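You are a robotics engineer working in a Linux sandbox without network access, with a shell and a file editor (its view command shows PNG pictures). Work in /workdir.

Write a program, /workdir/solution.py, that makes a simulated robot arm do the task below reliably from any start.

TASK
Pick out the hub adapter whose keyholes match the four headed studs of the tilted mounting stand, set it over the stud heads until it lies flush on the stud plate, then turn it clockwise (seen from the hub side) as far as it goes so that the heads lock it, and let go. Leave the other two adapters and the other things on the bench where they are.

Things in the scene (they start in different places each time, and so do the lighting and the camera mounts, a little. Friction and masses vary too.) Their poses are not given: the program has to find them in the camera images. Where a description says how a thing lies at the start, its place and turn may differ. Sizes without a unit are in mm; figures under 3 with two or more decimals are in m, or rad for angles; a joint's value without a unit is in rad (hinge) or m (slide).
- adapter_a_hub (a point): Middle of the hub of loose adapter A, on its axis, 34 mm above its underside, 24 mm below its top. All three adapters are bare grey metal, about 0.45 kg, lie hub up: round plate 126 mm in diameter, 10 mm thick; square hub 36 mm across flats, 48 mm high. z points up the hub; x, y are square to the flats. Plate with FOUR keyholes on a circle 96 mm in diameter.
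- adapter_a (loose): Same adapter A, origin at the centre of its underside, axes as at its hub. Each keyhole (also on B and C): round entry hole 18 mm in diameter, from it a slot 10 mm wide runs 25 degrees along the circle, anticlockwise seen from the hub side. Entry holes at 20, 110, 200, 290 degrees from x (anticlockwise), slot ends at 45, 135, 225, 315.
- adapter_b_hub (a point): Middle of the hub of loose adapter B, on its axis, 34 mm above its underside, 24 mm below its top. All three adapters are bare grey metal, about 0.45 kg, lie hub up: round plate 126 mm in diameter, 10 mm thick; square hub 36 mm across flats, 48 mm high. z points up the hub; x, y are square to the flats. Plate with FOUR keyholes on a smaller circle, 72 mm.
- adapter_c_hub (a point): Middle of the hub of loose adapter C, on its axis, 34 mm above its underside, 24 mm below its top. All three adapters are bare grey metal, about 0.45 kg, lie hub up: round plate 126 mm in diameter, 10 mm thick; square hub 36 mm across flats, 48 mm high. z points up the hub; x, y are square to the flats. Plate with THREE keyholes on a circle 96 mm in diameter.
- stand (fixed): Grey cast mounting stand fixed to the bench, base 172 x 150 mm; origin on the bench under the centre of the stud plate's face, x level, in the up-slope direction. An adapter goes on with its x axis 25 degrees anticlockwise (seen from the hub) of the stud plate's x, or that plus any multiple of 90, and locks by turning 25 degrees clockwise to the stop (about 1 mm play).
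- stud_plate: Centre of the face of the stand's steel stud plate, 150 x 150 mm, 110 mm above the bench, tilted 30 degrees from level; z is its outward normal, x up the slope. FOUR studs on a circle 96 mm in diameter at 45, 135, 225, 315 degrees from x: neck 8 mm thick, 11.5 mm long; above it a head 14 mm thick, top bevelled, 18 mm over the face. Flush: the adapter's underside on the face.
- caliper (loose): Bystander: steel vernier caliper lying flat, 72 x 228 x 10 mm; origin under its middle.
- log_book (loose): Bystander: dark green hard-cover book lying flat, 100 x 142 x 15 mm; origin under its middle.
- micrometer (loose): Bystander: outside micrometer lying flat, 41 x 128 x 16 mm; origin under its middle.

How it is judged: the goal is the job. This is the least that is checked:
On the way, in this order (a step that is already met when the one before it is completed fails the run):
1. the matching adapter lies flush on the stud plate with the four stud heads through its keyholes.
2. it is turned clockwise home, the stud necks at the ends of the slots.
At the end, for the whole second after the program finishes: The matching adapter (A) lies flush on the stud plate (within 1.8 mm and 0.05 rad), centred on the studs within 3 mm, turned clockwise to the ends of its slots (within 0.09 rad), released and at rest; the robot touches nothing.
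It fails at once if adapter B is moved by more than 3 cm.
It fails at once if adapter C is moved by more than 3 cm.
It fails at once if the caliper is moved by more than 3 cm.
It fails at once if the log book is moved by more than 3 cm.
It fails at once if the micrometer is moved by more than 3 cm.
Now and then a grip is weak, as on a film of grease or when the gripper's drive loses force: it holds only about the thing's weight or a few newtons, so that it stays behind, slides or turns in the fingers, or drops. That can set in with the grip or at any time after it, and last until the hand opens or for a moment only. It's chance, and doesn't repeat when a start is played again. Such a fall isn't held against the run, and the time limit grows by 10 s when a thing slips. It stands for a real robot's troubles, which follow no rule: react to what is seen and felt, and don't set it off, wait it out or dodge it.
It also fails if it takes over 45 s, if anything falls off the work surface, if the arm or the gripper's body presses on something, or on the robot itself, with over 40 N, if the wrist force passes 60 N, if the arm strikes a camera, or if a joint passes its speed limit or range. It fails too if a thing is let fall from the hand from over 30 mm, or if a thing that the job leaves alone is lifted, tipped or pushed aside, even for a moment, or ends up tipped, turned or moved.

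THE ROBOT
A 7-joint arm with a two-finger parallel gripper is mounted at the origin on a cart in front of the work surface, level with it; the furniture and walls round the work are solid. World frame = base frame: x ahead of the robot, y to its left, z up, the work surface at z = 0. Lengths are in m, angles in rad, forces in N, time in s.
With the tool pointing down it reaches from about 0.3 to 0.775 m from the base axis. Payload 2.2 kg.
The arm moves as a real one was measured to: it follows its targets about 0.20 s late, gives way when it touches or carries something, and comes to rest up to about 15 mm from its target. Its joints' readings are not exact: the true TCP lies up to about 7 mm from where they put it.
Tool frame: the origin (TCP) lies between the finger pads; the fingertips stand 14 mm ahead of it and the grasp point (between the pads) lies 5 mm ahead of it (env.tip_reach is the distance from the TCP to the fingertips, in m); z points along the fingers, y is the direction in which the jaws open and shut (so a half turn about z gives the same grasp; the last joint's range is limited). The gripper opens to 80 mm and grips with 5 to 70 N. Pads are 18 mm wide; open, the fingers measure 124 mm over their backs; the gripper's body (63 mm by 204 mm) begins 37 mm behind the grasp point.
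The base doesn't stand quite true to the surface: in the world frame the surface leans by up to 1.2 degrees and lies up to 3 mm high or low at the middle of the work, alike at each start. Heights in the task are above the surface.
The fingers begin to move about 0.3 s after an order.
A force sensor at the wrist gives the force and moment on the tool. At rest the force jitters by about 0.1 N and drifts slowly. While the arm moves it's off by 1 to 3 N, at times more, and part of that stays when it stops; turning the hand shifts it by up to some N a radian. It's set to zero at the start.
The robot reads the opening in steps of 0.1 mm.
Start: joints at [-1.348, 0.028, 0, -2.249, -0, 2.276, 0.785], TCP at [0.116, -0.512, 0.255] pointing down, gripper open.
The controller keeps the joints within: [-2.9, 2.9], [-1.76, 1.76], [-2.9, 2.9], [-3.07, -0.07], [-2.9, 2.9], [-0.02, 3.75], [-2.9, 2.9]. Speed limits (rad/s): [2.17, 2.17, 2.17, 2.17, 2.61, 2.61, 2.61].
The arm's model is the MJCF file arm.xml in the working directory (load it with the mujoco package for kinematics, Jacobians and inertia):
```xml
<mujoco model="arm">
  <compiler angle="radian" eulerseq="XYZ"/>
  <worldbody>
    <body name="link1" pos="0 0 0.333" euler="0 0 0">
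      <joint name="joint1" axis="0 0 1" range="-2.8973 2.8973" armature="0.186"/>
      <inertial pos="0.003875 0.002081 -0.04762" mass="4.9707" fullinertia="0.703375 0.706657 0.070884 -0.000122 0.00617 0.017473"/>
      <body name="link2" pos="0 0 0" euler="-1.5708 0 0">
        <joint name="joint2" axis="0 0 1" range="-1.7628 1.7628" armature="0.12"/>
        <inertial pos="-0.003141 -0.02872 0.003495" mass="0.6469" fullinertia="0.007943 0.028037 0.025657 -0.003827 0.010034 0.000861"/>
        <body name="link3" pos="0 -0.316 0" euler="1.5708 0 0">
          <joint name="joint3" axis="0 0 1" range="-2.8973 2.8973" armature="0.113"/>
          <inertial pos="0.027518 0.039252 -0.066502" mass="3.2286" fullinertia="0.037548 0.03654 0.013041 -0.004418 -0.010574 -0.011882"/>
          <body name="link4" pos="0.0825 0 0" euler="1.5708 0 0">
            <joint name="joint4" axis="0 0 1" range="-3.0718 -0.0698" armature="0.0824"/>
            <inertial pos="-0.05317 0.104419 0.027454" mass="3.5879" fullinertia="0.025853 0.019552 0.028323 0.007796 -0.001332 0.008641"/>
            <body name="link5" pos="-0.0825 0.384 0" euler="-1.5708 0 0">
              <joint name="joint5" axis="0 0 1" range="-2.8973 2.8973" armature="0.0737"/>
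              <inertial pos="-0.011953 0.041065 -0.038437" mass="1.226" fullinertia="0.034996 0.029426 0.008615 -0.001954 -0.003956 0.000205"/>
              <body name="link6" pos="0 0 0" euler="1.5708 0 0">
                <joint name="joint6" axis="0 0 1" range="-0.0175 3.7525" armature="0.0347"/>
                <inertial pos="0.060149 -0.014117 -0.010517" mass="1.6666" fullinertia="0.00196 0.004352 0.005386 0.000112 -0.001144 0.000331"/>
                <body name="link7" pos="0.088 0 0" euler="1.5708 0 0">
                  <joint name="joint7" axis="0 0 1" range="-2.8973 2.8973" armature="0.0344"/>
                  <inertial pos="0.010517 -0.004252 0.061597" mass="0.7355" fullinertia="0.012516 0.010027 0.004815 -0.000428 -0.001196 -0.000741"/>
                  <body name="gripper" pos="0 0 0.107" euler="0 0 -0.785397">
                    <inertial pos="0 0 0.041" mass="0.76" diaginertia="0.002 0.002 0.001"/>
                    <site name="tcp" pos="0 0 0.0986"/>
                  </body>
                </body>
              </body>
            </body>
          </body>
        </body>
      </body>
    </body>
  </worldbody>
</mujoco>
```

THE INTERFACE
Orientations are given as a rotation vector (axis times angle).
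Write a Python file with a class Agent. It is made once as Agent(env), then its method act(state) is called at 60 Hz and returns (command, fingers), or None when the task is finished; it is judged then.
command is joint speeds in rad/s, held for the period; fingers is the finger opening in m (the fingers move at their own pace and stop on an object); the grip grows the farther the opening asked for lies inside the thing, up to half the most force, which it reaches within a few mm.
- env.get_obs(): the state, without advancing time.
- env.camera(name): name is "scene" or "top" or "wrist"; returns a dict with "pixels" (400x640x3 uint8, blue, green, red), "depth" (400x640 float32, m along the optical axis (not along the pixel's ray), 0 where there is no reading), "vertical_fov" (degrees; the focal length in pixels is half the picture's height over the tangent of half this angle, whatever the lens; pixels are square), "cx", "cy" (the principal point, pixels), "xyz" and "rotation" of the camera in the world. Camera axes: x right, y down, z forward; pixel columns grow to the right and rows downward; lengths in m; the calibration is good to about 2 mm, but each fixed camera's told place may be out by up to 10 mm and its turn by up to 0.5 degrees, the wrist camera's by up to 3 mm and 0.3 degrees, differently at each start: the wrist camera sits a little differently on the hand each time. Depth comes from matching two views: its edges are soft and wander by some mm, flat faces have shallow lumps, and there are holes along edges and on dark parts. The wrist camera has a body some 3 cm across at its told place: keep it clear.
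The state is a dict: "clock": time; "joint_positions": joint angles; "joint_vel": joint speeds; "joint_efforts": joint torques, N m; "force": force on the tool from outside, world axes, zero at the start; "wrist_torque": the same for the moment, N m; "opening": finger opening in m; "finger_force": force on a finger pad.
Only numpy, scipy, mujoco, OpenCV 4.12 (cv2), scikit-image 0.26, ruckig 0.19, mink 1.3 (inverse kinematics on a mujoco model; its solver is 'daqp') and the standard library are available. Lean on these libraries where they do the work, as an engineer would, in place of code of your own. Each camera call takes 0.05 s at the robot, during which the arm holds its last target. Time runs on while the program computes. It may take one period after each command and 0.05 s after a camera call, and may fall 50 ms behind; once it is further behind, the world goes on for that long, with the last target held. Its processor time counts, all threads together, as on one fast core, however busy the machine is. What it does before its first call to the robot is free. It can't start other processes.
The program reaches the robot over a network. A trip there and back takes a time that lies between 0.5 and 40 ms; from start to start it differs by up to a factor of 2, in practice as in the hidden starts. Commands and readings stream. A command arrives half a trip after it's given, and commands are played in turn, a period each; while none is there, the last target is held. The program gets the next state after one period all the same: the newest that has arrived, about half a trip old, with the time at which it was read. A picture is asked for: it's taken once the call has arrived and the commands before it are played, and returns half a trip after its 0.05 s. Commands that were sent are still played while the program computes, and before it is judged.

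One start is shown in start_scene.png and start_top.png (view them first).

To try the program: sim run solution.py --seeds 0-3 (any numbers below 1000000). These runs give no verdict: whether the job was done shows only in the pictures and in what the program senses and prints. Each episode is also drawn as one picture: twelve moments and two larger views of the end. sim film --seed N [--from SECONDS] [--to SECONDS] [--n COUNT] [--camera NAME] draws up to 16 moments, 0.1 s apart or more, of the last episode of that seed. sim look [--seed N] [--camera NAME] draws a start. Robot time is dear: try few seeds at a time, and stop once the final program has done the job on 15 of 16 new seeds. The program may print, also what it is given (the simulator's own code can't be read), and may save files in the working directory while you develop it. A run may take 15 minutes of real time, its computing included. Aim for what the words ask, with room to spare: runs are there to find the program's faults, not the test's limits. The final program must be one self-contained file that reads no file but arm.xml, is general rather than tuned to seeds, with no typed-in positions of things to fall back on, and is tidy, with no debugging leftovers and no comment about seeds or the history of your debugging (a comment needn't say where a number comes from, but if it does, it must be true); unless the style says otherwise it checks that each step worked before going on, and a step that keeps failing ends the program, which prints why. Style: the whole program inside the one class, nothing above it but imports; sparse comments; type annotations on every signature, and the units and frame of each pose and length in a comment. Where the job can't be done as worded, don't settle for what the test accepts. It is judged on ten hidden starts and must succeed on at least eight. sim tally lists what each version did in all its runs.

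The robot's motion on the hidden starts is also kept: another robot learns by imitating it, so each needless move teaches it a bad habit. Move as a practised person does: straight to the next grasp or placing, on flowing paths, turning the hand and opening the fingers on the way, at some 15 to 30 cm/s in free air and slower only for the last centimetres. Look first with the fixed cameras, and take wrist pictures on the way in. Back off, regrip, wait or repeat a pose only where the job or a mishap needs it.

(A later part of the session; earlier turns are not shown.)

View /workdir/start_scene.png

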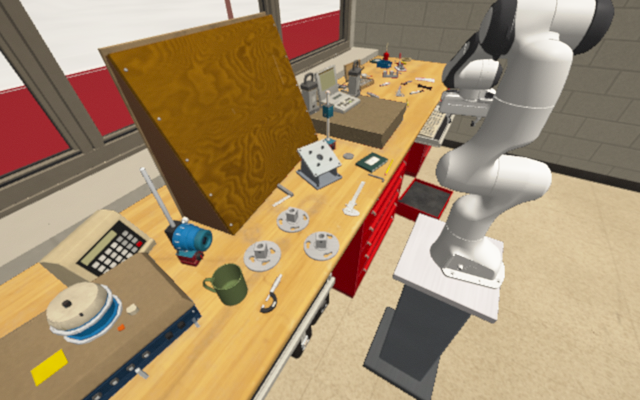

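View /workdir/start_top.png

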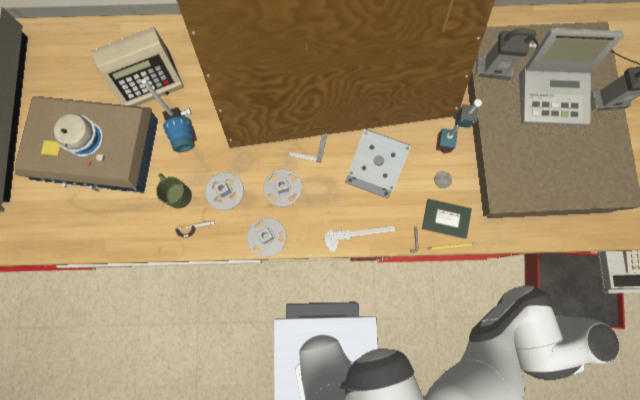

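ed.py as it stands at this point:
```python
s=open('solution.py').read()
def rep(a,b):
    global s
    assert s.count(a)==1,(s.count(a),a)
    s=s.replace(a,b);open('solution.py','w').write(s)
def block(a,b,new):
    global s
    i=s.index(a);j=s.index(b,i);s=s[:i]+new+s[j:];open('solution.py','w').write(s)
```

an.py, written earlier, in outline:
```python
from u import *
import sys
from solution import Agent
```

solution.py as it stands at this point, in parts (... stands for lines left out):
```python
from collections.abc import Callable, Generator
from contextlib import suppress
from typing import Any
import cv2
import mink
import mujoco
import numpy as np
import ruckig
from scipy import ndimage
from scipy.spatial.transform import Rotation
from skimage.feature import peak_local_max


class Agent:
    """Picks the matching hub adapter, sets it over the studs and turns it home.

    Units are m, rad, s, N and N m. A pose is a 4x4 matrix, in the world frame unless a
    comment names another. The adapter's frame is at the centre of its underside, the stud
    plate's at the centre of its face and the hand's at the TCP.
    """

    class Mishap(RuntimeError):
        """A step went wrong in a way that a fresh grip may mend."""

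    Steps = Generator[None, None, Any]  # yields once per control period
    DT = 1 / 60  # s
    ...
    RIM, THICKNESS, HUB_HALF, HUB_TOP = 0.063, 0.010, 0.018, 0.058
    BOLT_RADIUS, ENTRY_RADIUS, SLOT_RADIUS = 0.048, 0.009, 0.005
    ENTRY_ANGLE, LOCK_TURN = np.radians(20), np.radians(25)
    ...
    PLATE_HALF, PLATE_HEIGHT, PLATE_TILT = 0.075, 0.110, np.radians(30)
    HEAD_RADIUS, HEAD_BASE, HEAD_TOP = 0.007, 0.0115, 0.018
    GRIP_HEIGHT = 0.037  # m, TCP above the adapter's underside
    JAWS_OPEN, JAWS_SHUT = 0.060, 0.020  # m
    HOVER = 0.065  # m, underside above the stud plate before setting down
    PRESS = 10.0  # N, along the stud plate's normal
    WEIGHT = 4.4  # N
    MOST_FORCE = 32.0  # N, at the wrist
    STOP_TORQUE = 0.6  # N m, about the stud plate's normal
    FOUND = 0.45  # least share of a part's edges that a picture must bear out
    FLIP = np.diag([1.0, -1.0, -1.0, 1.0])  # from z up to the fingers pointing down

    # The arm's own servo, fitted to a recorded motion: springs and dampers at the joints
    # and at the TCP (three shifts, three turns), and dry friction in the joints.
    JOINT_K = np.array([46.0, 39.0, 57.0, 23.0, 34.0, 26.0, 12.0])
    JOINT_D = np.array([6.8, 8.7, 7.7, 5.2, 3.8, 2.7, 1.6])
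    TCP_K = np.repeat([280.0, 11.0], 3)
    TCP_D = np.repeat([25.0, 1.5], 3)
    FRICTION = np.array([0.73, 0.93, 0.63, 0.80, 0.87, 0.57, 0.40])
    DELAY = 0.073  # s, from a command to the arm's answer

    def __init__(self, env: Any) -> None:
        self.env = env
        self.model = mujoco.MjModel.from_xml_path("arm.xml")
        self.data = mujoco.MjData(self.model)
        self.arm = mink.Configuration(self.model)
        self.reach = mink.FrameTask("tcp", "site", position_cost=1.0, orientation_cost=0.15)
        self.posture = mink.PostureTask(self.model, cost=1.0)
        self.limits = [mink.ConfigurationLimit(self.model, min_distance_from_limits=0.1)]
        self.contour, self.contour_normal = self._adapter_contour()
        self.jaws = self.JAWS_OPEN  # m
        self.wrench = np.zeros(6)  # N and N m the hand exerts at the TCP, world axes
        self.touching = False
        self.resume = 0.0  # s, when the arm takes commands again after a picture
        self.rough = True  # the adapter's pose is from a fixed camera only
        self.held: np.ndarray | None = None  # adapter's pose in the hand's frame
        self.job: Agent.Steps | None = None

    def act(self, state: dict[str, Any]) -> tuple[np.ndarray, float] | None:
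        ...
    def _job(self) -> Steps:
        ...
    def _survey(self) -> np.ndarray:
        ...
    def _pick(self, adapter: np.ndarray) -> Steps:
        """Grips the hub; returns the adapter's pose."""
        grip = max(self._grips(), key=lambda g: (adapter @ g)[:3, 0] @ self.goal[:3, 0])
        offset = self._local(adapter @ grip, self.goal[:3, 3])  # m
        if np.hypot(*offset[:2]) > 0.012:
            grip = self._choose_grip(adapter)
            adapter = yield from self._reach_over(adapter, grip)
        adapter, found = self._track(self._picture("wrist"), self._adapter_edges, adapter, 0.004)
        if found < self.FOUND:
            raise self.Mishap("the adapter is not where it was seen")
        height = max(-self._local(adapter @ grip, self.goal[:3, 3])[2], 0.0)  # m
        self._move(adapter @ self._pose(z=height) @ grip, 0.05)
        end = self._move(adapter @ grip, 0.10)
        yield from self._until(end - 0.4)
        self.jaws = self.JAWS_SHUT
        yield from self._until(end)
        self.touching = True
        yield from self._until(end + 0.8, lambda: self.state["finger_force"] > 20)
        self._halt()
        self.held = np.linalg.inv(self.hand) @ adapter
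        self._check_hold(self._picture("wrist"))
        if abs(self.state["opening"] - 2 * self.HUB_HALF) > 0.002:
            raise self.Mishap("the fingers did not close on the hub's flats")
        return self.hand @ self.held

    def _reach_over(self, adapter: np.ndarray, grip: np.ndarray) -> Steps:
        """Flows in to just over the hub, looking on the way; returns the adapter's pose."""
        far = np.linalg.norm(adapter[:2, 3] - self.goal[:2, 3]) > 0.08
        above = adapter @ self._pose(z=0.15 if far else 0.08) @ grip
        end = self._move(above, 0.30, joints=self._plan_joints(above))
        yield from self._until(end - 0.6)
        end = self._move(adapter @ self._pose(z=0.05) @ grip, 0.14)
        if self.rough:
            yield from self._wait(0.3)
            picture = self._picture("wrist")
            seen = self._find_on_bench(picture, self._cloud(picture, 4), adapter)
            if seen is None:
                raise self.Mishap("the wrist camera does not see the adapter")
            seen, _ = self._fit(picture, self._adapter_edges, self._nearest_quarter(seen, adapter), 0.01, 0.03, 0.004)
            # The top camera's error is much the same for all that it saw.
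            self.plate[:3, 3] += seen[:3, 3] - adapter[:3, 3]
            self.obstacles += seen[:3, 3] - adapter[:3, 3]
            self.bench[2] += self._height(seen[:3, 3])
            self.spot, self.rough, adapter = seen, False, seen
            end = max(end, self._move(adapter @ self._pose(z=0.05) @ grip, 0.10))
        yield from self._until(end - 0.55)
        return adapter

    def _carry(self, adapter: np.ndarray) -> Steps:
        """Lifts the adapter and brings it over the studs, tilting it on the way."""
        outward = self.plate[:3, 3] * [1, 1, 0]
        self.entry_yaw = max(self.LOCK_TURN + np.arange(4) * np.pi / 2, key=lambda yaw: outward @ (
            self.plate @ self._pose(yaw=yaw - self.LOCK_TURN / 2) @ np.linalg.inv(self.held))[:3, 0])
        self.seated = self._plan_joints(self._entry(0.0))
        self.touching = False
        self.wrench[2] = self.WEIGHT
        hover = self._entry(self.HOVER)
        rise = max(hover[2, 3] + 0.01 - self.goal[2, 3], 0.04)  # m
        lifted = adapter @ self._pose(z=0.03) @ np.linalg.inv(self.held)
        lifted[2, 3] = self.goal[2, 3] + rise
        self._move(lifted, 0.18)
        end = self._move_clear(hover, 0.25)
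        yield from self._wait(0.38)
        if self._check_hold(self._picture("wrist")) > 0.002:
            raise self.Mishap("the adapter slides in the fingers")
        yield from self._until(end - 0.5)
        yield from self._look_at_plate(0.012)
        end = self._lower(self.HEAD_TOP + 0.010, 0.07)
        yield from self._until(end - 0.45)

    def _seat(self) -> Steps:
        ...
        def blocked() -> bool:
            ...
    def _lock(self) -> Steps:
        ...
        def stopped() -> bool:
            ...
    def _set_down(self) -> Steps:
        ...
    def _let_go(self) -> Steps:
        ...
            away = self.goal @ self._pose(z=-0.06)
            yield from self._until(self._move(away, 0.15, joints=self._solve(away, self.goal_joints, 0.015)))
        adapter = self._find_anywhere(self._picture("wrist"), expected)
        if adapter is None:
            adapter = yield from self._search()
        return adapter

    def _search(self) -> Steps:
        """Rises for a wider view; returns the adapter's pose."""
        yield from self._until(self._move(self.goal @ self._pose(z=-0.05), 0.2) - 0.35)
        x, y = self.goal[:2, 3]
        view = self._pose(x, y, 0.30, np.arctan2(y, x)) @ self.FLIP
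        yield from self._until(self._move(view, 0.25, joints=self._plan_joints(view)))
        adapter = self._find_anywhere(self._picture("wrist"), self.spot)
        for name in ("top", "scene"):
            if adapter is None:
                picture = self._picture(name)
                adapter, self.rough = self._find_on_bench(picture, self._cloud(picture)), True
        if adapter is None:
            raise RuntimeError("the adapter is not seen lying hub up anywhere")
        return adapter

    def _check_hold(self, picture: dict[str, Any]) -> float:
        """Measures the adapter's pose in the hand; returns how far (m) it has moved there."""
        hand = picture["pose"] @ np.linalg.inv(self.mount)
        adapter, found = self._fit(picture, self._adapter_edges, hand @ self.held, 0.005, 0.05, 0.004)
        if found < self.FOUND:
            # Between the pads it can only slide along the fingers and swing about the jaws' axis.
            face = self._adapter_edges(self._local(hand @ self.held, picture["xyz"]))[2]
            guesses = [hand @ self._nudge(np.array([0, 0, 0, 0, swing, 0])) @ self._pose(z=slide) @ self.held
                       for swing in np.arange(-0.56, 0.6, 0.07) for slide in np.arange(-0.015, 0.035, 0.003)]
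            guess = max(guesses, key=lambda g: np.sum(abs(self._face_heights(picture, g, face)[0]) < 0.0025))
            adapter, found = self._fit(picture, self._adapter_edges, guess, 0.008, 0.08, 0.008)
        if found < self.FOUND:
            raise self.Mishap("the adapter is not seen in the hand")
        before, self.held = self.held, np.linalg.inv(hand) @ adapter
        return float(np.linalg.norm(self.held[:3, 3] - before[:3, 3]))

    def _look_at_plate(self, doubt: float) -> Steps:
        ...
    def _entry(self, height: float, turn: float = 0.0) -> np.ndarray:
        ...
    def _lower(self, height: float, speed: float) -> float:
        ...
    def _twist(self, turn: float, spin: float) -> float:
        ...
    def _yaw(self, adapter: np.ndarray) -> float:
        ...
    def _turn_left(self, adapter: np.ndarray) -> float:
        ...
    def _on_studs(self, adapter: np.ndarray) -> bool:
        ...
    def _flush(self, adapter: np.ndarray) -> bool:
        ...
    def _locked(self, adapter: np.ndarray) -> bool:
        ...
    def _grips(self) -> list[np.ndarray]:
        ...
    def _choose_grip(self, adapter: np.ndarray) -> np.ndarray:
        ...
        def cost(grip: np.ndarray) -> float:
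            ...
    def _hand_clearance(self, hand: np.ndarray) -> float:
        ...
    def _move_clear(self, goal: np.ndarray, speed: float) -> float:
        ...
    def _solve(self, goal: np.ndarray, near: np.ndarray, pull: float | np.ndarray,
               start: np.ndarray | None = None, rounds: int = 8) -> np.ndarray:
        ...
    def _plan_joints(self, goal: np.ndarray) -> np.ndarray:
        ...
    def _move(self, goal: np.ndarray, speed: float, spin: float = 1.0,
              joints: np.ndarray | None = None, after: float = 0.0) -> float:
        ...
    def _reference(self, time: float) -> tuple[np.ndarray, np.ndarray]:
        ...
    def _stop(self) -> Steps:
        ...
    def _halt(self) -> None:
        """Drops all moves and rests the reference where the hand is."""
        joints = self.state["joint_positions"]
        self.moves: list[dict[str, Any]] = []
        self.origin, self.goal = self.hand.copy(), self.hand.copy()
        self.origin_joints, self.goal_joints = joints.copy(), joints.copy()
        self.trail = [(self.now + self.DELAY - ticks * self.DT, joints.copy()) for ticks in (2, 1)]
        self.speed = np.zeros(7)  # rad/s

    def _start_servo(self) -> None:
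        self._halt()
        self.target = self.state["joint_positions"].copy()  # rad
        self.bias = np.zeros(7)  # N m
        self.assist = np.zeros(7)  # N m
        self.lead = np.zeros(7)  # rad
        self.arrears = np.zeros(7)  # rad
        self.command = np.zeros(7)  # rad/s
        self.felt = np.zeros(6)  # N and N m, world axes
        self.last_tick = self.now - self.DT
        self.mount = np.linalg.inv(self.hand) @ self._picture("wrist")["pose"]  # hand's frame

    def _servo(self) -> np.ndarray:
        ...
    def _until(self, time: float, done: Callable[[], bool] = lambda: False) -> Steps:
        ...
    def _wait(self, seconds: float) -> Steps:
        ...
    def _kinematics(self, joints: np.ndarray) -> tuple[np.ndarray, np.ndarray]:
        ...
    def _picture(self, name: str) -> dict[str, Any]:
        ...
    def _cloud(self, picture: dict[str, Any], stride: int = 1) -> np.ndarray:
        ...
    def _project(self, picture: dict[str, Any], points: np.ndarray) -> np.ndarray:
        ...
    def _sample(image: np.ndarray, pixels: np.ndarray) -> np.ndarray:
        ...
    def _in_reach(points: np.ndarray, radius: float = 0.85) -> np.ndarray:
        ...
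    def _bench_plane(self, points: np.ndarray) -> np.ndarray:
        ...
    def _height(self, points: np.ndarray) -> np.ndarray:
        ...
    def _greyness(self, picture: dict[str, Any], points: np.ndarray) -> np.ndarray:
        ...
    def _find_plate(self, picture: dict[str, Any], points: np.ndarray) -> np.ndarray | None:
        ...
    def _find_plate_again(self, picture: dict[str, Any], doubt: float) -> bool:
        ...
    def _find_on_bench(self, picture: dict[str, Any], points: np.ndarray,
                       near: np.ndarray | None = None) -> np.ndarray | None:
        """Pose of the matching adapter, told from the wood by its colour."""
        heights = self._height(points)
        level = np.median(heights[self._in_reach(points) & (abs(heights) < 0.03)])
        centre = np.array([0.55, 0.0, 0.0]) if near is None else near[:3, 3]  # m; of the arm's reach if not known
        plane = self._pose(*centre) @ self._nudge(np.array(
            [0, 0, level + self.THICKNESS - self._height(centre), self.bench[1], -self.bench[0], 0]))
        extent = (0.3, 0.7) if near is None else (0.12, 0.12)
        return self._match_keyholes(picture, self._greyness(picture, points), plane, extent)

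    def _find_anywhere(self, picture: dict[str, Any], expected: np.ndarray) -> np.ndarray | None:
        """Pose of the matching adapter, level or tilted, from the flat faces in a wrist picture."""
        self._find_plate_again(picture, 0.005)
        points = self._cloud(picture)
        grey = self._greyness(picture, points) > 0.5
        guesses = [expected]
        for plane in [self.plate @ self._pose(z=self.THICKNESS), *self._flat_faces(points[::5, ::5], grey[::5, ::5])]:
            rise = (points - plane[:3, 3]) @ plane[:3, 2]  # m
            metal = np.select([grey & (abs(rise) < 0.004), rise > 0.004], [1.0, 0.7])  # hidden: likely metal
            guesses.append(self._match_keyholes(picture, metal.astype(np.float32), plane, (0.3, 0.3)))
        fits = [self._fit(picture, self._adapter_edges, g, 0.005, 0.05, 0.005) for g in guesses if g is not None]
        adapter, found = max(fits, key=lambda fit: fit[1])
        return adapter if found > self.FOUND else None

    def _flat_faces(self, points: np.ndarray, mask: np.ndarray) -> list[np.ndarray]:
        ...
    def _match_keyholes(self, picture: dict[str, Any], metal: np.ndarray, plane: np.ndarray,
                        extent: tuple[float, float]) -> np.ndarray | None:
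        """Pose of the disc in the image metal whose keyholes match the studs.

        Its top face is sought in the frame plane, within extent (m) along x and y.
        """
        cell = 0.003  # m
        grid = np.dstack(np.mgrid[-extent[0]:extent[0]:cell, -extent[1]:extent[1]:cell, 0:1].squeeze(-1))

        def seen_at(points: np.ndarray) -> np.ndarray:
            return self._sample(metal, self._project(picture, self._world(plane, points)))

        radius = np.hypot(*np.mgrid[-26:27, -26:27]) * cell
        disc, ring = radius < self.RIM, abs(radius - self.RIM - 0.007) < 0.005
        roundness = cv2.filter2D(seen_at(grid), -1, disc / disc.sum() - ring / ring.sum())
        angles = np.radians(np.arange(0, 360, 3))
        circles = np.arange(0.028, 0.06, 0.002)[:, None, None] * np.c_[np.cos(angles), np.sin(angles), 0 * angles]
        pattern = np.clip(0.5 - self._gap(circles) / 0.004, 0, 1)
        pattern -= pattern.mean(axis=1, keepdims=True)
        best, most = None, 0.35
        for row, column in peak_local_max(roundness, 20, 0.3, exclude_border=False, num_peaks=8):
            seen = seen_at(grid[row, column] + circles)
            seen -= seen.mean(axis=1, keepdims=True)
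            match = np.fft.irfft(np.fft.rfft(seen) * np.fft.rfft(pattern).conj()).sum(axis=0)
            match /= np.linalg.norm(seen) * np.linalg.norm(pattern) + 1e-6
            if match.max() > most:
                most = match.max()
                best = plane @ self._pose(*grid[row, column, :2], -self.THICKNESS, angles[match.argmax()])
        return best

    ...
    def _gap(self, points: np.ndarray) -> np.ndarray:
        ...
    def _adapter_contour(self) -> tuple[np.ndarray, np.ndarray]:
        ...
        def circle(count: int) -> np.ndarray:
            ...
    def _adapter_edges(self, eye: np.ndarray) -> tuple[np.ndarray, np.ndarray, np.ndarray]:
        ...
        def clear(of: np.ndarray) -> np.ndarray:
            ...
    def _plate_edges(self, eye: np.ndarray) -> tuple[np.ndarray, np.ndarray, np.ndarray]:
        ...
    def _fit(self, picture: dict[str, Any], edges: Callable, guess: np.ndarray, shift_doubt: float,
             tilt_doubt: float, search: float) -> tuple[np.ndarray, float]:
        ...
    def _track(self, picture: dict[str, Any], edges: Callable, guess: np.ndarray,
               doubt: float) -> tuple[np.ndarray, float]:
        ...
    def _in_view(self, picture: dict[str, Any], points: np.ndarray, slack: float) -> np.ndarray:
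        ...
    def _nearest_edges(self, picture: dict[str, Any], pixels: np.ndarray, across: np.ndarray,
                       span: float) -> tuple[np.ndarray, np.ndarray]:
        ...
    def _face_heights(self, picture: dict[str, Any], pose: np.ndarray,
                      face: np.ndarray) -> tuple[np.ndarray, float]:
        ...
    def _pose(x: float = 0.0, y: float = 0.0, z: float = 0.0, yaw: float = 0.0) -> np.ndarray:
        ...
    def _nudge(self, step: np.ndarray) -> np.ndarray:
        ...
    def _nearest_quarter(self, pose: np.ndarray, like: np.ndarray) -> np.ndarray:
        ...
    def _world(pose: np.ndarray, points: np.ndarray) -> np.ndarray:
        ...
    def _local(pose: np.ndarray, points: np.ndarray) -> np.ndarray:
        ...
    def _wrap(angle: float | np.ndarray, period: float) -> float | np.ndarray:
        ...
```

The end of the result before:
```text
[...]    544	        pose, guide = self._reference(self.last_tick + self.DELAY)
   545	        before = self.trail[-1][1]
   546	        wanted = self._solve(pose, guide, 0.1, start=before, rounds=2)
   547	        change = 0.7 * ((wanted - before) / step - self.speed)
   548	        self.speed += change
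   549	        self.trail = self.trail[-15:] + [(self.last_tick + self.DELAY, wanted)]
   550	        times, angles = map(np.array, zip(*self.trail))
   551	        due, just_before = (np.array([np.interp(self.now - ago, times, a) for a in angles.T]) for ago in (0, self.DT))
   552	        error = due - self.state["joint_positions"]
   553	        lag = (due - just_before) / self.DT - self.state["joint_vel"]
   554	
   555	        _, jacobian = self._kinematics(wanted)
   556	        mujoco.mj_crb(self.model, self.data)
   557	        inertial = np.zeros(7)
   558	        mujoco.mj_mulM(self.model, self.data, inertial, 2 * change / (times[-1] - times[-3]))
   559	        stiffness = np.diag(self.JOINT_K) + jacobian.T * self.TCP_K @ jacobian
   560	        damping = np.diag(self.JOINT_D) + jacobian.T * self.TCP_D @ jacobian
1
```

```bash
cd /workdir; python - <<'E'
from ed import *
block("        if self.rough:\n","    def _carry",'''        if not self.aligned:
            yield from self._wait(0.3)
            adapter = yield from self._align(adapter)
            end = max(end, self._move(adapter @ self._pose(z=0.05) @ grip, 0.10))
        yield from self._until(end - 0.55)
        return adapter

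    def _align(self, adapter: np.ndarray) -> Steps:
        """Shifts all the top camera saw by its error at the adapter; returns the adapter's pose."""
        for _ in range(3):
            picture = self._picture("wrist")
            seen = self._find_on_bench(picture, self._cloud(picture, 4), adapter)
            if seen is not None:
                break
            yield from self._wait(0.1)
        else:
            raise RuntimeError("the wrist camera does not see the matching adapter")
        seen, _ = self._fit(picture, self._adapter_edges, self._nearest_quarter(seen, adapter), 0.01, 0.03, 0.004)
        error = seen[:3, 3] - adapter[:3, 3]  # m, world
        self.plate[:3, 3] += error
        self.obstacles += error
        self.bench[2] += self._height(seen[:3, 3])
        self.spot, self.aligned = seen, True
        return seen

''')
rep("self.rough = True  # the adapter's pose is from a fixed camera only","self.aligned = False  # whether the top camera's error has been taken out")
block("    def _search","    def _check_hold",'''    def _search(self) -> Steps:
        """Looks from higher up, then where a fixed camera suggests; returns the adapter's pose."""
        yield from self._until(self._move(self.goal @ self._pose(z=-0.05), 0.2) - 0.35)
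        for name in (None, "top", "scene"):
            hint = self.goal
            if name is not None:
                picture = self._picture(name)
                hint = self._find_on_bench(picture, self._cloud(picture))
            if hint is None:
                continue
            x, y = hint[:2, 3]  # m, world
            view = self._pose(x, y, 0.28, np.arctan2(y, x)) @ self.FLIP
            yield from self._until(self._move(view, 0.25, joints=self._plan_joints(view)))
            adapter = self._find_anywhere(self._picture("wrist"), self.spot)
            if adapter is not None:
                return adapter
        raise RuntimeError("the adapter is not seen lying hub up anywhere")

''')
block("        level = np.median(heights","        return self._match_keyholes(picture, self._greyness",'''        on_bench = self._in_reach(points) & (abs(heights) < 0.03)
        if near is None:
            low, high = points[on_bench].min(axis=0), points[on_bench].max(axis=0)
            centre, extent = (low + high) / 2, (high - low)[:2] / 2  # m, world
        else:
            centre, extent = near[:3, 3], np.full(2, 0.12)  # m, world
        rise = np.median(heights[on_bench]) + self.THICKNESS - self._height(centre)  # m
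        plane = self._pose(*centre) @ self._nudge(np.array([0, 0, rise, self.bench[1], -self.bench[0], 0]))
''')
rep("extent: tuple[float, float])","extent: np.ndarray)")
rep("plane, (0.3, 0.3)))","plane, np.full(2, 0.3)))")
rep('''flats")
        return''','''flats")
        if self.state["finger_force"] < 15:
            raise self.Mishap("the grip feels weak")
        return''')
rep("""        self.seated = self._plan_joints(self._entry(0.0))
""","""        self.seated = self._plan_joints(self._entry(0.0))  # rad, joint angles at the entry
""")
rep("""@ self.goal[:3, 0])
        offset = self._local(adapter @ grip, self.goal[:3, 3])  # m""","""@ self.goal[:3, 0])  # adapter's frame
        offset = self._local(adapter @ grip, self.goal[:3, 3])  # m, frame of the gripping hand""")
rep('''        """Flows in to just over the hub, looking on the way; returns the adapter's pose."""''','''        """Flows in to just over grip (adapter's frame), looking on the way; returns the adapter's pose."""''')
rep("""    Units are m, rad, s, N and N m. A pose is a 4x4 matrix, in the world frame unless a
    comment names another.""","""    Units are m, rad, s, N and N m. Poses (4x4 matrices) and points are in the world frame
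    unless a comment names another.""")
rep(""" The adapter's frame is at the centre of its underside, the stud
    plate's at the centre of its face and the hand's at the TCP.""",""" The adapter's frame is at the centre of its underside,
    the stud plate's at the centre of its face and the hand's at the TCP.""")
rep("""        self.origin, self.goal = self.hand.copy(), self.hand.copy()
""","""        self.origin, self.goal = self.hand.copy(), self.hand.copy()  # hand's pose before and after the moves
""")
rep("""        self.bias = np.zeros(7)  # N m
        self.assist = np.zeros(7)  # N m
        self.lead = np.zeros(7)  # rad
        self.arrears = np.zeros(7)  # rad
""","""        self.bias = np.zeros(7)  # N m, integral term
        self.assist = np.zeros(7)  # N m, for friction and the wrench
        self.lead = np.zeros(7)  # rad, target ahead of the reference
        self.arrears = np.zeros(7)  # rad, target still to be made up
""")
rep('''["pose"]  # hand's frame''','''["pose"]  # camera, hand's frame''')
rep("    DELAY = 0.073  # s, from a command to the arm's answer","    DELAY = 0.073  # s, how far the commands run ahead of the reference")
rep("""    # The arm's own servo, fitted to a recorded motion: springs and dampers at the joints
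    # and at the TCP (three shifts, three turns), and dry friction in the joints.""","""    # The arm's own servo in SI units, fitted to a recorded motion: springs and dampers at the
    # joints and at the TCP (three shifts, three turns), and dry friction in the joints.""")
E
awk 'length>120{print NR": "$0}' solution.py; sed -n '/# Finding things/,$p' solution.py
cat > t9.py <<'E'
from an import *
a.env=PicEnv();a.goal_joints=np.zeros(7)
for n in 'r0 r1 r2 r3 r4 r5 r6 r7 r8 r9 r10 r11 r12 r13 r14'.split():
    d=ld(n);a.env.c=d['F'][0]['p'];a.mount=d['F'][0]['mount'];A=a._survey();g=a._choose_grip(A)
    print(n,six(A)[:3].round(),six(A@g)[3].round(),round(a._hand_clearance(A@g),3),[round(a._hand_clearance(A@x),3) for x in a._grips()])
for s in range(6):
    d=ld(f's{s}');a.env.c=d['top'];A=a._survey();p=pic(a,d['scene']);B=a._find_on_bench(p,a._cloud(p));print(six(A)[:3],None if B is None else six(B)[:3])
E
python t9.py
```

```text
865:                                 np.nan_to_num(1 / (1 + ((rise - lifts @ step) / (0.4 * width / scale + noise)) ** 2) ** 2)
    # Finding things

    def _picture(self, name: str) -> dict[str, Any]:
        picture = dict(self.env.camera(name))
        self.resume = self.now + 0.05
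        picture["pose"] = np.eye(4)
        picture["pose"][:3, :3] = Rotation.from_rotvec(picture["rotation"]).as_matrix()
        picture["pose"][:3, 3] = picture["xyz"]
        picture["focal"] = len(picture["pixels"]) / 2 / np.tan(np.radians(picture["vertical_fov"]) / 2)
        picture["colour"] = picture["pixels"].astype(np.float32)
        return picture

    def _cloud(self, picture: dict[str, Any], stride: int = 1) -> np.ndarray:
        """Point (m, world) of every stride-th pixel; NaN where there is no depth."""
        depth = picture["depth"][::stride, ::stride]
        rows, columns = np.indices(depth.shape) * stride
        rays = np.dstack([(columns - picture["cx"]) / picture["focal"],
                          (rows - picture["cy"]) / picture["focal"], np.ones(depth.shape)])
        return self._world(picture["pose"], rays * np.where(depth > 0, depth, np.nan)[..., None])

    def _project(self, picture: dict[str, Any], points: np.ndarray) -> np.ndarray:
        """Pixels (column, row) of points (m, world)."""
        local = self._local(picture["pose"], points)
        return local[..., :2] / np.maximum(local[..., 2:], 1e-3) * picture["focal"] + [picture["cx"], picture["cy"]]

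    @staticmethod
    def _sample(image: np.ndarray, pixels: np.ndarray) -> np.ndarray:
        return cv2.remap(image, pixels.astype(np.float32), None, cv2.INTER_LINEAR)

    @staticmethod
    def _in_reach(points: np.ndarray, radius: float = 0.85) -> np.ndarray:
        """Which points (m, world) lie ahead of the cart within radius (m) of the base."""
        return (points[..., 0] > 0.25) & (np.hypot(points[..., 0], points[..., 1]) < radius)

    def _bench_plane(self, points: np.ndarray) -> np.ndarray:
        """(a, b, c) of the bench z = a x + b y + c (m, world)."""
        points = points[self._in_reach(points) & (abs(points[..., 2]) < 0.04)][::7]
        rows, keep = np.c_[points[:, :2], np.ones(len(points))], np.ones(len(points), bool)
        for band in (0.015, 0.008, 0.006, 0.005):
            plane = np.linalg.lstsq(rows[keep], points[keep, 2])[0]
            keep = abs(rows @ plane - points[:, 2]) < band
        return plane

    def _height(self, points: np.ndarray) -> np.ndarray:
        """Height (m) of points (m, world) above the bench."""
        return points[..., 2] - points[..., :2] @ self.bench[:2] - self.bench[2]

    def _greyness(self, picture: dict[str, Any], points: np.ndarray) -> np.ndarray:
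        """Image that is 0 on the bench's wood and 1 on bare metal."""
        blue, _, red = cv2.split(picture["colour"])
        warmth = (red - blue) / (red + blue + 20)
        stride = len(warmth) // len(points)
        on_bench = self._in_reach(points) & (abs(self._height(points)) < 0.025)
        return np.clip(1 - warmth / np.median(warmth[::stride, ::stride][on_bench]), 0, 1)

    def _find_plate(self, picture: dict[str, Any], points: np.ndarray) -> np.ndarray | None:
        """Pose of the grey square patch with the stud plate's size, height and tilt."""
        raised = self._in_reach(points) & (abs(self._height(points) - self.PLATE_HEIGHT) < 0.055)
        mask = ndimage.binary_opening(raised & (self._greyness(picture, points) > 0.6), iterations=2)
        labels, _ = ndimage.label(mask)
        best, least = None, 3.0
        for label in np.flatnonzero(np.bincount(labels.ravel()) > 500)[1:]:
            patch = points[labels == label]
            variances, axes = np.linalg.eigh(np.cov(patch.T))
            normal = axes[:, 0] * np.sign(axes[2, 0])
            misfit = (abs(np.sqrt(variances[1:]) - self.PLATE_HALF / np.sqrt(3)).sum() / 0.008
                      + abs(np.arccos(normal[2]) - self.PLATE_TILT) / 0.1)
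            if misfit < least:
                least = misfit
                best = self._pose(*patch.mean(axis=0), yaw=np.arctan2(-normal[1], -normal[0]))
        if best is None:
            return None
        best[2, 3] += self.PLATE_HEIGHT - self._height(best[:3, 3])
        best[:3, :3] = best[:3, :3] @ Rotation.from_euler("y", -self.PLATE_TILT).as_matrix()
        return self._fit(picture, self._plate_edges, best, 0.005, 0.02, 0.012)[0]

    def _find_plate_again(self, picture: dict[str, Any], doubt: float) -> bool:
        """Updates the stud plate's pose, likely out by doubt (m), if the picture shows it well."""
        plate, found = self._track(picture, self._plate_edges, self.plate, doubt)
        if found > 0.7:
            self.plate = plate
        return found > 0.7

    def _find_on_bench(self, picture: dict[str, Any], points: np.ndarray,
                       near: np.ndarray | None = None) -> np.ndarray | None:
        """Pose of the matching adapter, told from the wood by its colour."""
        heights = self._height(points)
        on_bench = self._in_reach(points) & (abs(heights) < 0.03)
        if near is None:
            low, high = points[on_bench].min(axis=0), points[on_bench].max(axis=0)
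            centre, extent = (low + high) / 2, (high - low)[:2] / 2  # m, world
        else:
            centre, extent = near[:3, 3], np.full(2, 0.12)  # m, world
        rise = np.median(heights[on_bench]) + self.THICKNESS - self._height(centre)  # m
        plane = self._pose(*centre) @ self._nudge(np.array([0, 0, rise, self.bench[1], -self.bench[0], 0]))
        return self._match_keyholes(picture, self._greyness(picture, points), plane, extent)

    def _find_anywhere(self, picture: dict[str, Any], expected: np.ndarray) -> np.ndarray | None:
        """Pose of the matching adapter, level or tilted, from the flat faces in a wrist picture."""
        self._find_plate_again(picture, 0.005)
        points = self._cloud(picture)
        grey = self._greyness(picture, points) > 0.5
        guesses = [expected]
        for plane in [self.plate @ self._pose(z=self.THICKNESS), *self._flat_faces(points[::5, ::5], grey[::5, ::5])]:
            rise = (points - plane[:3, 3]) @ plane[:3, 2]  # m
            metal = np.select([grey & (abs(rise) < 0.004), rise > 0.004], [1.0, 0.7])  # hidden: likely metal
            guesses.append(self._match_keyholes(picture, metal.astype(np.float32), plane, np.full(2, 0.3)))
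        fits = [self._fit(picture, self._adapter_edges, g, 0.005, 0.05, 0.005) for g in guesses if g is not None]
        adapter, found = max(fits, key=lambda fit: fit[1])
        return adapter if found > self.FOUND else None

    def _flat_faces(self, points: np.ndarray, mask: np.ndarray) -> list[np.ndarray]:
        """Frames (z normal) of the largest upward faces among the masked points (m, world)."""
        normals = np.cross(np.gradient(points, axis=0), np.gradient(points, axis=1))
        normals = ndimage.uniform_filter(np.nan_to_num(normals), (3, 3, 1))
        normals /= np.linalg.norm(normals, axis=2, keepdims=True) + 1e-12
        mask = mask & (normals[..., 2] > 0.6) & (abs(self._height(points) - 0.085) < 0.085)
        points, normals, faces = points[mask], normals[mask], []
        while len(points) > 40 and len(faces) < 5:
            seeds = np.linspace(0, len(points) - 1, 60).astype(int)
            rays = points - points[seeds, None]
            close = ((abs(np.einsum("spi,si->sp", rays, normals[seeds])) < 0.002)
                     & (normals[seeds] @ normals.T > np.cos(0.12)) & (np.linalg.norm(rays, axis=2) < 2 * self.RIM))
            patch = points[close[close.sum(axis=1).argmax()]]
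            if len(patch) < 15:
                break
            normal = np.linalg.eigh(np.cov(patch.T))[1][:, 0]
            face = self._pose(*patch.mean(axis=0))
            face[:3, :3] = Rotation.align_vectors(normal * np.sign(normal[2]), [0, 0, 1])[0].as_matrix()
            faces.append(face)
            local = self._local(face, points)
            rest = (abs(local[:, 2]) > 0.004) | (np.linalg.norm(local, axis=1) > 2 * self.RIM)
            points, normals = points[rest], normals[rest]
        return faces

    def _match_keyholes(self, picture: dict[str, Any], metal: np.ndarray, plane: np.ndarray,
                        extent: np.ndarray) -> np.ndarray | None:
        """Pose of the disc in the image metal whose keyholes match the studs.

        Its top face is sought in the frame plane, within extent (m) along x and y.
        """
        cell = 0.003  # m
        grid = np.dstack(np.mgrid[-extent[0]:extent[0]:cell, -extent[1]:extent[1]:cell, 0:1].squeeze(-1))

        def seen_at(points: np.ndarray) -> np.ndarray:
            return self._sample(metal, self._project(picture, self._world(plane, points)))

        radius = np.hypot(*np.mgrid[-26:27, -26:27]) * cell
        disc, ring = radius < self.RIM, abs(radius - self.RIM - 0.007) < 0.005
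        roundness = cv2.filter2D(seen_at(grid), -1, disc / disc.sum() - ring / ring.sum())
        angles = np.radians(np.arange(0, 360, 3))
        circles = np.arange(0.028, 0.06, 0.002)[:, None, None] * np.c_[np.cos(angles), np.sin(angles), 0 * angles]
        pattern = np.clip(0.5 - self._gap(circles) / 0.004, 0, 1)
        pattern -= pattern.mean(axis=1, keepdims=True)
        best, most = None, 0.35
        for row, column in peak_local_max(roundness, 20, 0.3, exclude_border=False, num_peaks=8):
            seen = seen_at(grid[row, column] + circles)
            seen -= seen.mean(axis=1, keepdims=True)
            match = np.fft.irfft(np.fft.rfft(seen) * np.fft.rfft(pattern).conj()).sum(axis=0)
            match /= np.linalg.norm(seen) * np.linalg.norm(pattern) + 1e-6
            if match.max() > most:
                most = match.max()
                best = plane @ self._pose(*grid[row, column, :2], -self.THICKNESS, angles[match.argmax()])
        return best

    # Fitting a part's edges to a picture

    def _gap(self, points: np.ndarray) -> np.ndarray:
        """Distance (m) of points (adapter's frame) from its plate's metal; negative on it."""
        radius = np.hypot(points[..., 0], points[..., 1])
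        angle = np.arctan2(points[..., 1], points[..., 0]) - self.ENTRY_ANGLE
        angle = self._wrap(angle - self.LOCK_TURN / 2, np.pi / 2) + self.LOCK_TURN / 2
        entry = abs(radius * np.exp(1j * angle) - self.BOLT_RADIUS)
        slot = abs(radius * np.exp(1j * (angle - np.clip(angle, 0, self.LOCK_TURN))) - self.BOLT_RADIUS)
        return np.max([self.ENTRY_RADIUS - entry, self.SLOT_RADIUS - slot, radius - self.RIM], axis=0)

    def _adapter_contour(self) -> tuple[np.ndarray, np.ndarray]:
        """Points (m) and outward normals round the rim and keyholes, adapter's frame."""
        def circle(count: int) -> np.ndarray:
            return np.exp(2j * np.pi * np.arange(count) / count)

        points, normals = [self.RIM * circle(72)], [circle(72)]
        for entry in np.exp(1j * self.ENTRY_ANGLE) * circle(4):
            slot = entry * np.exp(1j * np.linspace(0, self.LOCK_TURN, 8))
            for centre, normal, radius in ((entry, circle(20), self.ENTRY_RADIUS),
                                           (slot[-1], circle(12), self.SLOT_RADIUS),
                                           (slot, slot, self.SLOT_RADIUS), (slot, -slot, self.SLOT_RADIUS)):
                points.append(self.BOLT_RADIUS * centre - radius * normal)
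                normals.append(normal)
        points, normals = (np.c_[z.real, z.imag, 0 * z.real] for z in map(np.concatenate, (points, normals)))
        keep = abs(self._gap(points)) < 1e-4
        return points[keep], normals[keep]

    def _adapter_edges(self, eye: np.ndarray) -> tuple[np.ndarray, np.ndarray, np.ndarray]:
        """Edge points, their normals and face points seen from eye; m, adapter's frame."""
        top = self.contour + [0, 0, self.THICKNESS]
        top[np.hypot(top[:, 0], top[:, 1]) > self.RIM - 1e-4, 2] -= 0.001  # the rim is chamfered
        exits = self.contour + (eye - self.contour) * self.THICKNESS / eye[2]
        foot = (self._gap(exits) > 0.0012) & (np.sum((eye - top) * self.contour_normal, axis=1) > 0)
        points = np.r_[top, self.contour[foot]]
        normals = np.r_[self.contour_normal, self.contour_normal[foot]]
        face = np.mgrid[-0.06:0.06:0.004, -0.06:0.06:0.004, 0:1].reshape(3, -1).T + [0, 0, self.THICKNESS]
        face = face[(self._gap(face) < -0.004) & (np.hypot(face[:, 0], face[:, 1]) > 0.03)]

        def clear(of: np.ndarray) -> np.ndarray:
            rays = of + (eye - of) * np.linspace(0, self.HUB_TOP / eye[2], 8)[:, None, None]
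            return abs(rays[..., :2]).max(axis=2).min(axis=0) > self.HUB_HALF + 0.003

        return points[clear(points)], normals[clear(points)], face[clear(face)]

    def _plate_edges(self, eye: np.ndarray) -> tuple[np.ndarray, np.ndarray, np.ndarray]:
        """Edge points, their normals and face points seen from eye; m, stud plate's frame."""
        points, normals = [], []
        ring = np.exp(2j * np.pi * np.arange(12) / 12)
        for side in 1j ** np.arange(4):
            edge = side * self.PLATE_HALF * (1 + 1j * np.linspace(-0.94, 0.94, 32))
            head = side * self.BOLT_RADIUS * np.exp(1j * np.pi / 4)
            across = ring[(ring.conj() * (complex(*eye[:2]) - head)).real < 0.25 * eye[2]]
            for flat, normal, height in ((edge, side + 0 * edge, 0.0),
                                         (head + self.HEAD_RADIUS * across, across, self.HEAD_BASE + 0.001)):
                points.append(np.c_[flat.real, flat.imag, np.full(len(flat), height)])
                normals.append(np.c_[normal.real, normal.imag, np.zeros(len(flat))])
        face = np.mgrid[-0.07:0.071:0.005, -0.07:0.071:0.005, 0:1].reshape(3, -1).T
        return np.concatenate(points), np.concatenate(normals), face

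    def _fit(self, picture: dict[str, Any], edges: Callable, guess: np.ndarray, shift_doubt: float,
             tilt_doubt: float, search: float) -> tuple[np.ndarray, float]:
        """Part's pose that lays its edges on the picture's, and the share of it borne out.

        The doubts (m, rad) say how good the guess is; search (m) is how far to look first.
        """
        points, normals, face = edges(self._local(guess, picture["xyz"]))
        keep = self._in_view(picture, self._world(guess, points), search)
        points, tangents = points[keep], np.cross(normals[keep], [0, 0, 1])
        if len(points) < 25:
            return guess, 0.0
        prior = np.diag(1 / np.array([shift_doubt] * 3 + [tilt_doubt] * 2 + [0.1]) ** 2)
        scale = picture["focal"] / np.linalg.norm(guess[:3, 3] - picture["xyz"])  # pixels per m
        offset, pose = np.zeros(6), guess
        for span in np.geomspace(max(search * scale, 4), 2.5, 6):
            pixels = self._project(picture, self._world(pose, points))
            along = self._project(picture, self._world(pose, points + 1e-4 * tangents)) - pixels
            across = along[:, ::-1] * [1, -1] / np.linalg.norm(along, axis=1, keepdims=True)
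            miss, strength = self._nearest_edges(picture, pixels, across, span)
            nudged = [self._project(picture, self._world(pose @ self._nudge(d), points)) for d in 1e-5 * np.eye(6)]
            slopes = np.sum((np.array(nudged) - pixels) * across, axis=2).T / 1e-5
            rise, noise = self._face_heights(picture, pose, face)
            lifts = np.c_[0 * face[:, :2], np.ones(len(face)), face[:, 1], -face[:, 0], 0 * face[:, 0]]
            step = np.zeros(6)
            for width in (span, span / 2, span / 3.5):
                weights = np.r_[strength / (1 + ((miss - slopes @ step) / width) ** 2) ** 2,
                                np.nan_to_num(1 / (1 + ((rise - lifts @ step) / (0.4 * width / scale + noise)) ** 2) ** 2)
                                / noise ** 2]
                rows, wanted = np.r_[slopes, lifts], np.r_[miss, np.nan_to_num(rise)]
                step = np.linalg.solve(rows.T * weights @ rows + prior, rows.T * weights @ wanted - prior @ offset)
            offset += step
            pose = pose @ self._nudge(step)
        on_edges = np.mean((abs(miss - slopes @ step) < 1.25) & (strength > 0.3))
        on_face = np.sum(abs(rise) < 0.001 + 2 * noise) / max(np.sum(rise < 0.006), 10)
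        return pose, float(on_edges * min(on_face / 0.9, 1.0))

    def _track(self, picture: dict[str, Any], edges: Callable, guess: np.ndarray,
               doubt: float) -> tuple[np.ndarray, float]:
        """As _fit for a guess likely out by doubt (m), looking farther while the fit is poor."""
        fits = []
        for search in (doubt, doubt + 0.006, doubt + 0.014):
            fits.append(self._fit(picture, edges, guess, search, 0.02, search))
            if fits[-1][1] > 0.82:
                break
        return max(fits, key=lambda fit: fit[1])

    def _in_view(self, picture: dict[str, Any], points: np.ndarray, slack: float) -> np.ndarray:
        """Which points (m, world) are in the picture, with nothing over slack (m) before them."""
        pixels = self._project(picture, points)
        inside = np.all((pixels > 6) & (pixels < np.array(picture["depth"].shape[::-1]) - 7), axis=1)
        nearest = cv2.erode(np.where(picture["depth"] > 0, picture["depth"], np.float32(9)), np.ones((7, 7)))
        depth = self._local(picture["pose"], points)[:, 2]
        return inside & (self._sample(nearest, pixels[None].round())[0] > depth - slack - 0.012)

    def _nearest_edges(self, picture: dict[str, Any], pixels: np.ndarray, across: np.ndarray,
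                       span: float) -> tuple[np.ndarray, np.ndarray]:
        """Distance (pixels) along across to the likeliest edge within span, and its strength."""
        steps = np.arange(-np.ceil(span) - 1, np.ceil(span) + 1.1, 0.5)
        profiles = self._sample(picture["colour"], pixels[:, None] + steps[:, None] * across[:, None])
        slope = np.linalg.norm(ndimage.gaussian_filter1d(profiles, 1.2, axis=1, order=1), axis=2)
        before, peak, after = slope[:, :-2], slope[:, 1:-1], slope[:, 2:]
        strength = peak ** 2 / (peak ** 2 + 9) * (peak >= before) * (peak > after)
        best = np.arange(len(pixels)), np.argmax(strength * np.exp(-0.5 * (steps[1:-1] / span) ** 2), axis=1)
        fine = 0.25 * (after - before)[best] / np.maximum((2 * peak - before - after)[best], 1e-3)
        return steps[1:-1][best[1]] + np.clip(fine, -0.25, 0.25), strength[best]

    def _face_heights(self, picture: dict[str, Any], pose: np.ndarray,
                      face: np.ndarray) -> tuple[np.ndarray, float]:
        """Measured height (m; NaN if unseen) over face points (part's frame), and its noise."""
        points = self._world(pose, face)
        depth = self._local(picture["pose"], points)[:, 2]
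        seen = self._sample(picture["depth"], self._project(picture, points)[None].round())[0]
        rise = (1 - seen / depth) * (self._local(pose, picture["xyz"])[2] - face[:, 2])
        return np.where(seen > 0, rise, np.nan), 0.004 * float(depth.mean())

    # Geometry

    @staticmethod
    def _pose(x: float = 0.0, y: float = 0.0, z: float = 0.0, yaw: float = 0.0) -> np.ndarray:
        """Shift (m) and turn about z (rad)."""
        cos, sin = np.cos(yaw), np.sin(yaw)
        return np.array([[cos, -sin, 0, x], [sin, cos, 0, y], [0, 0, 1, z], [0, 0, 0, 1]])

    def _nudge(self, step: np.ndarray) -> np.ndarray:
        """Pose from a shift (m) and a rotation vector (rad)."""
        pose = self._pose(*step[:3])
        pose[:3, :3] = cv2.Rodrigues(step[3:])[0]
        return pose

    def _nearest_quarter(self, pose: np.ndarray, like: np.ndarray) -> np.ndarray:
        """Of the adapter's four equivalent poses, the one turned least from like."""
        return max((pose @ self._pose(yaw=k * np.pi / 2) for k in range(4)), key=lambda p: p[:3, 0] @ like[:3, 0])

    @staticmethod
    def _world(pose: np.ndarray, points: np.ndarray) -> np.ndarray:
        """Points (m) in the frame of pose, as world points."""
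        return points @ pose[:3, :3].T + pose[:3, 3]

    @staticmethod
    def _local(pose: np.ndarray, points: np.ndarray) -> np.ndarray:
        """World points (m) in the frame of pose."""
        return (points - pose[:3, 3]) @ pose[:3, :3]

    @staticmethod
    def _wrap(angle: float | np.ndarray, period: float) -> float | np.ndarray:
        return (angle + period / 2) % period - period / 2
r0 [477. 239.   3.] -42.0 0.067 [0.051, 0.067, 0.051, 0.083]
r1 [548.  91.  -2.] -30.0 0.083 [0.083, 0.089, 0.083, 0.089]
r2 [475. 309.   9.] -6.0 0.037 [0.054, 0.037, 0.057, 0.037]
r3 [566. 173.  13.] -51.0 0.046 [0.046, 0.082, 0.046, 0.073]
r4 [534. 139.  -1.] -36.0 0.038 [0.038, 0.054, 0.038, 0.054]
r5 [523. 298.  -4.] -12.0 0.022 [0.022, 0.036, 0.022, 0.081]
r6 [411. 321.  -1.] -39.0 0.051 [0.059, 0.051, 0.059, 0.051]
r7 [593. 332.   6.] 6.0 0.013 [0.013, 0.014, 0.014, 0.014]
r8 [443. 276.  12.] 12.0 0.043 [0.043, 0.063, 0.043, 0.084]
r9 [535.  49.   0.] -21.0 0.085 [0.085, 0.115, 0.085, 0.099]
r10 [428. 314.  -0.] -42.0 0.056 [0.063, 0.056, 0.084, 0.056]
r11 [548. 229.  -9.] -27.0 0.066 [0.063, 0.066, 0.063, 0.066]
r12 [478. 120.   7.] -12.0 0.072 [0.074, 0.072, 0.074, 0.072]
r13 [538. 208.  12.] 12.0 0.075 [0.07, 0.052, 0.075, 0.052]
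r14 [417. 363.   6.] 27.0 0.044 [0.044, 0.028, 0.08, 0.028]
[474.44 311.64   8.86] [463.27 320.67  -4.89]
[545.03  91.93  -2.22] [559.66  80.19  -7.33]
[565.25 172.16  12.68] [574.05 183.61  -3.51]
[476.66 239.2    2.48] [461.26 236.6   -0.46]
[522.68 296.4   -4.17] [521.71 302.42   7.54]
[533.   137.33  -1.11] [533.39 138.34   6.29]
```

```bash
cd /workdir; python - <<'E'
from ed import *
block("                weights = np.r_[strength","                rows, wanted",'''                edge_weights = strength / (1 + ((miss - slopes @ step) / width) ** 2) ** 2
                face_weights = 1 / (1 + ((rise - lifts @ step) / (0.4 * width / scale + noise)) ** 2) ** 2
                weights = np.r_[edge_weights, np.nan_to_num(face_weights) / noise ** 2]
''')
rep("return adapter if found > self.FOUND else None","return adapter if found > 0.58 else None  # the other adapters share the rim")
E
cat > t10.py <<'E'
from an import *
a.env=PicEnv()
ims=[]
for n in ('r7','r5'):
  d=ld(n);a.env.c=d['F'][0]['p'];a.mount=d['F'][0]['mount'];A=a._survey()
  O=a.obstacles-A[:3,3];r=np.hypot(O[:,0],O[:,1]);k=np.argsort(r)[:12];print(np.c_[O[k],r[k]].round(3))
  ims.append(cv2.resize(a.env.c['pixels'][90:260,130:330],None,fx=4,fy=4))
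cv2.imwrite('m.png',np.hstack(ims))
E
python t10.py
```

View /workdir/m.png

```text
[[-0.041  0.093  0.04   0.102]
 [-0.032  0.097  0.028  0.102]
 [ 0.084  0.058  0.147  0.102]
 [-0.038  0.095  0.055  0.103]
 [ 0.085  0.058  0.126  0.103]
 [-0.03   0.099  0.045  0.103]
 [ 0.088  0.055  0.137  0.103]
 [-0.046  0.093  0.063  0.104]
 [-0.048  0.092  0.043  0.104]
 [ 0.084  0.061  0.112  0.104]
 [-0.055  0.091  0.047  0.106]
 [ 0.083  0.067  0.114  0.106]]
[[0.023 0.118 0.068 0.12 ]
 [0.022 0.119 0.042 0.121]
 [0.019 0.12  0.059 0.122]
 [0.013 0.121 0.055 0.122]
 [0.018 0.122 0.03  0.123]
 [0.031 0.12  0.063 0.123]
 [0.03  0.12  0.038 0.124]
 [0.008 0.124 0.047 0.124]
 [0.011 0.125 0.065 0.125]
 [0.017 0.124 0.067 0.126]
 [0.005 0.127 0.034 0.127]
 [0.006 0.127 0.057 0.127]]
```

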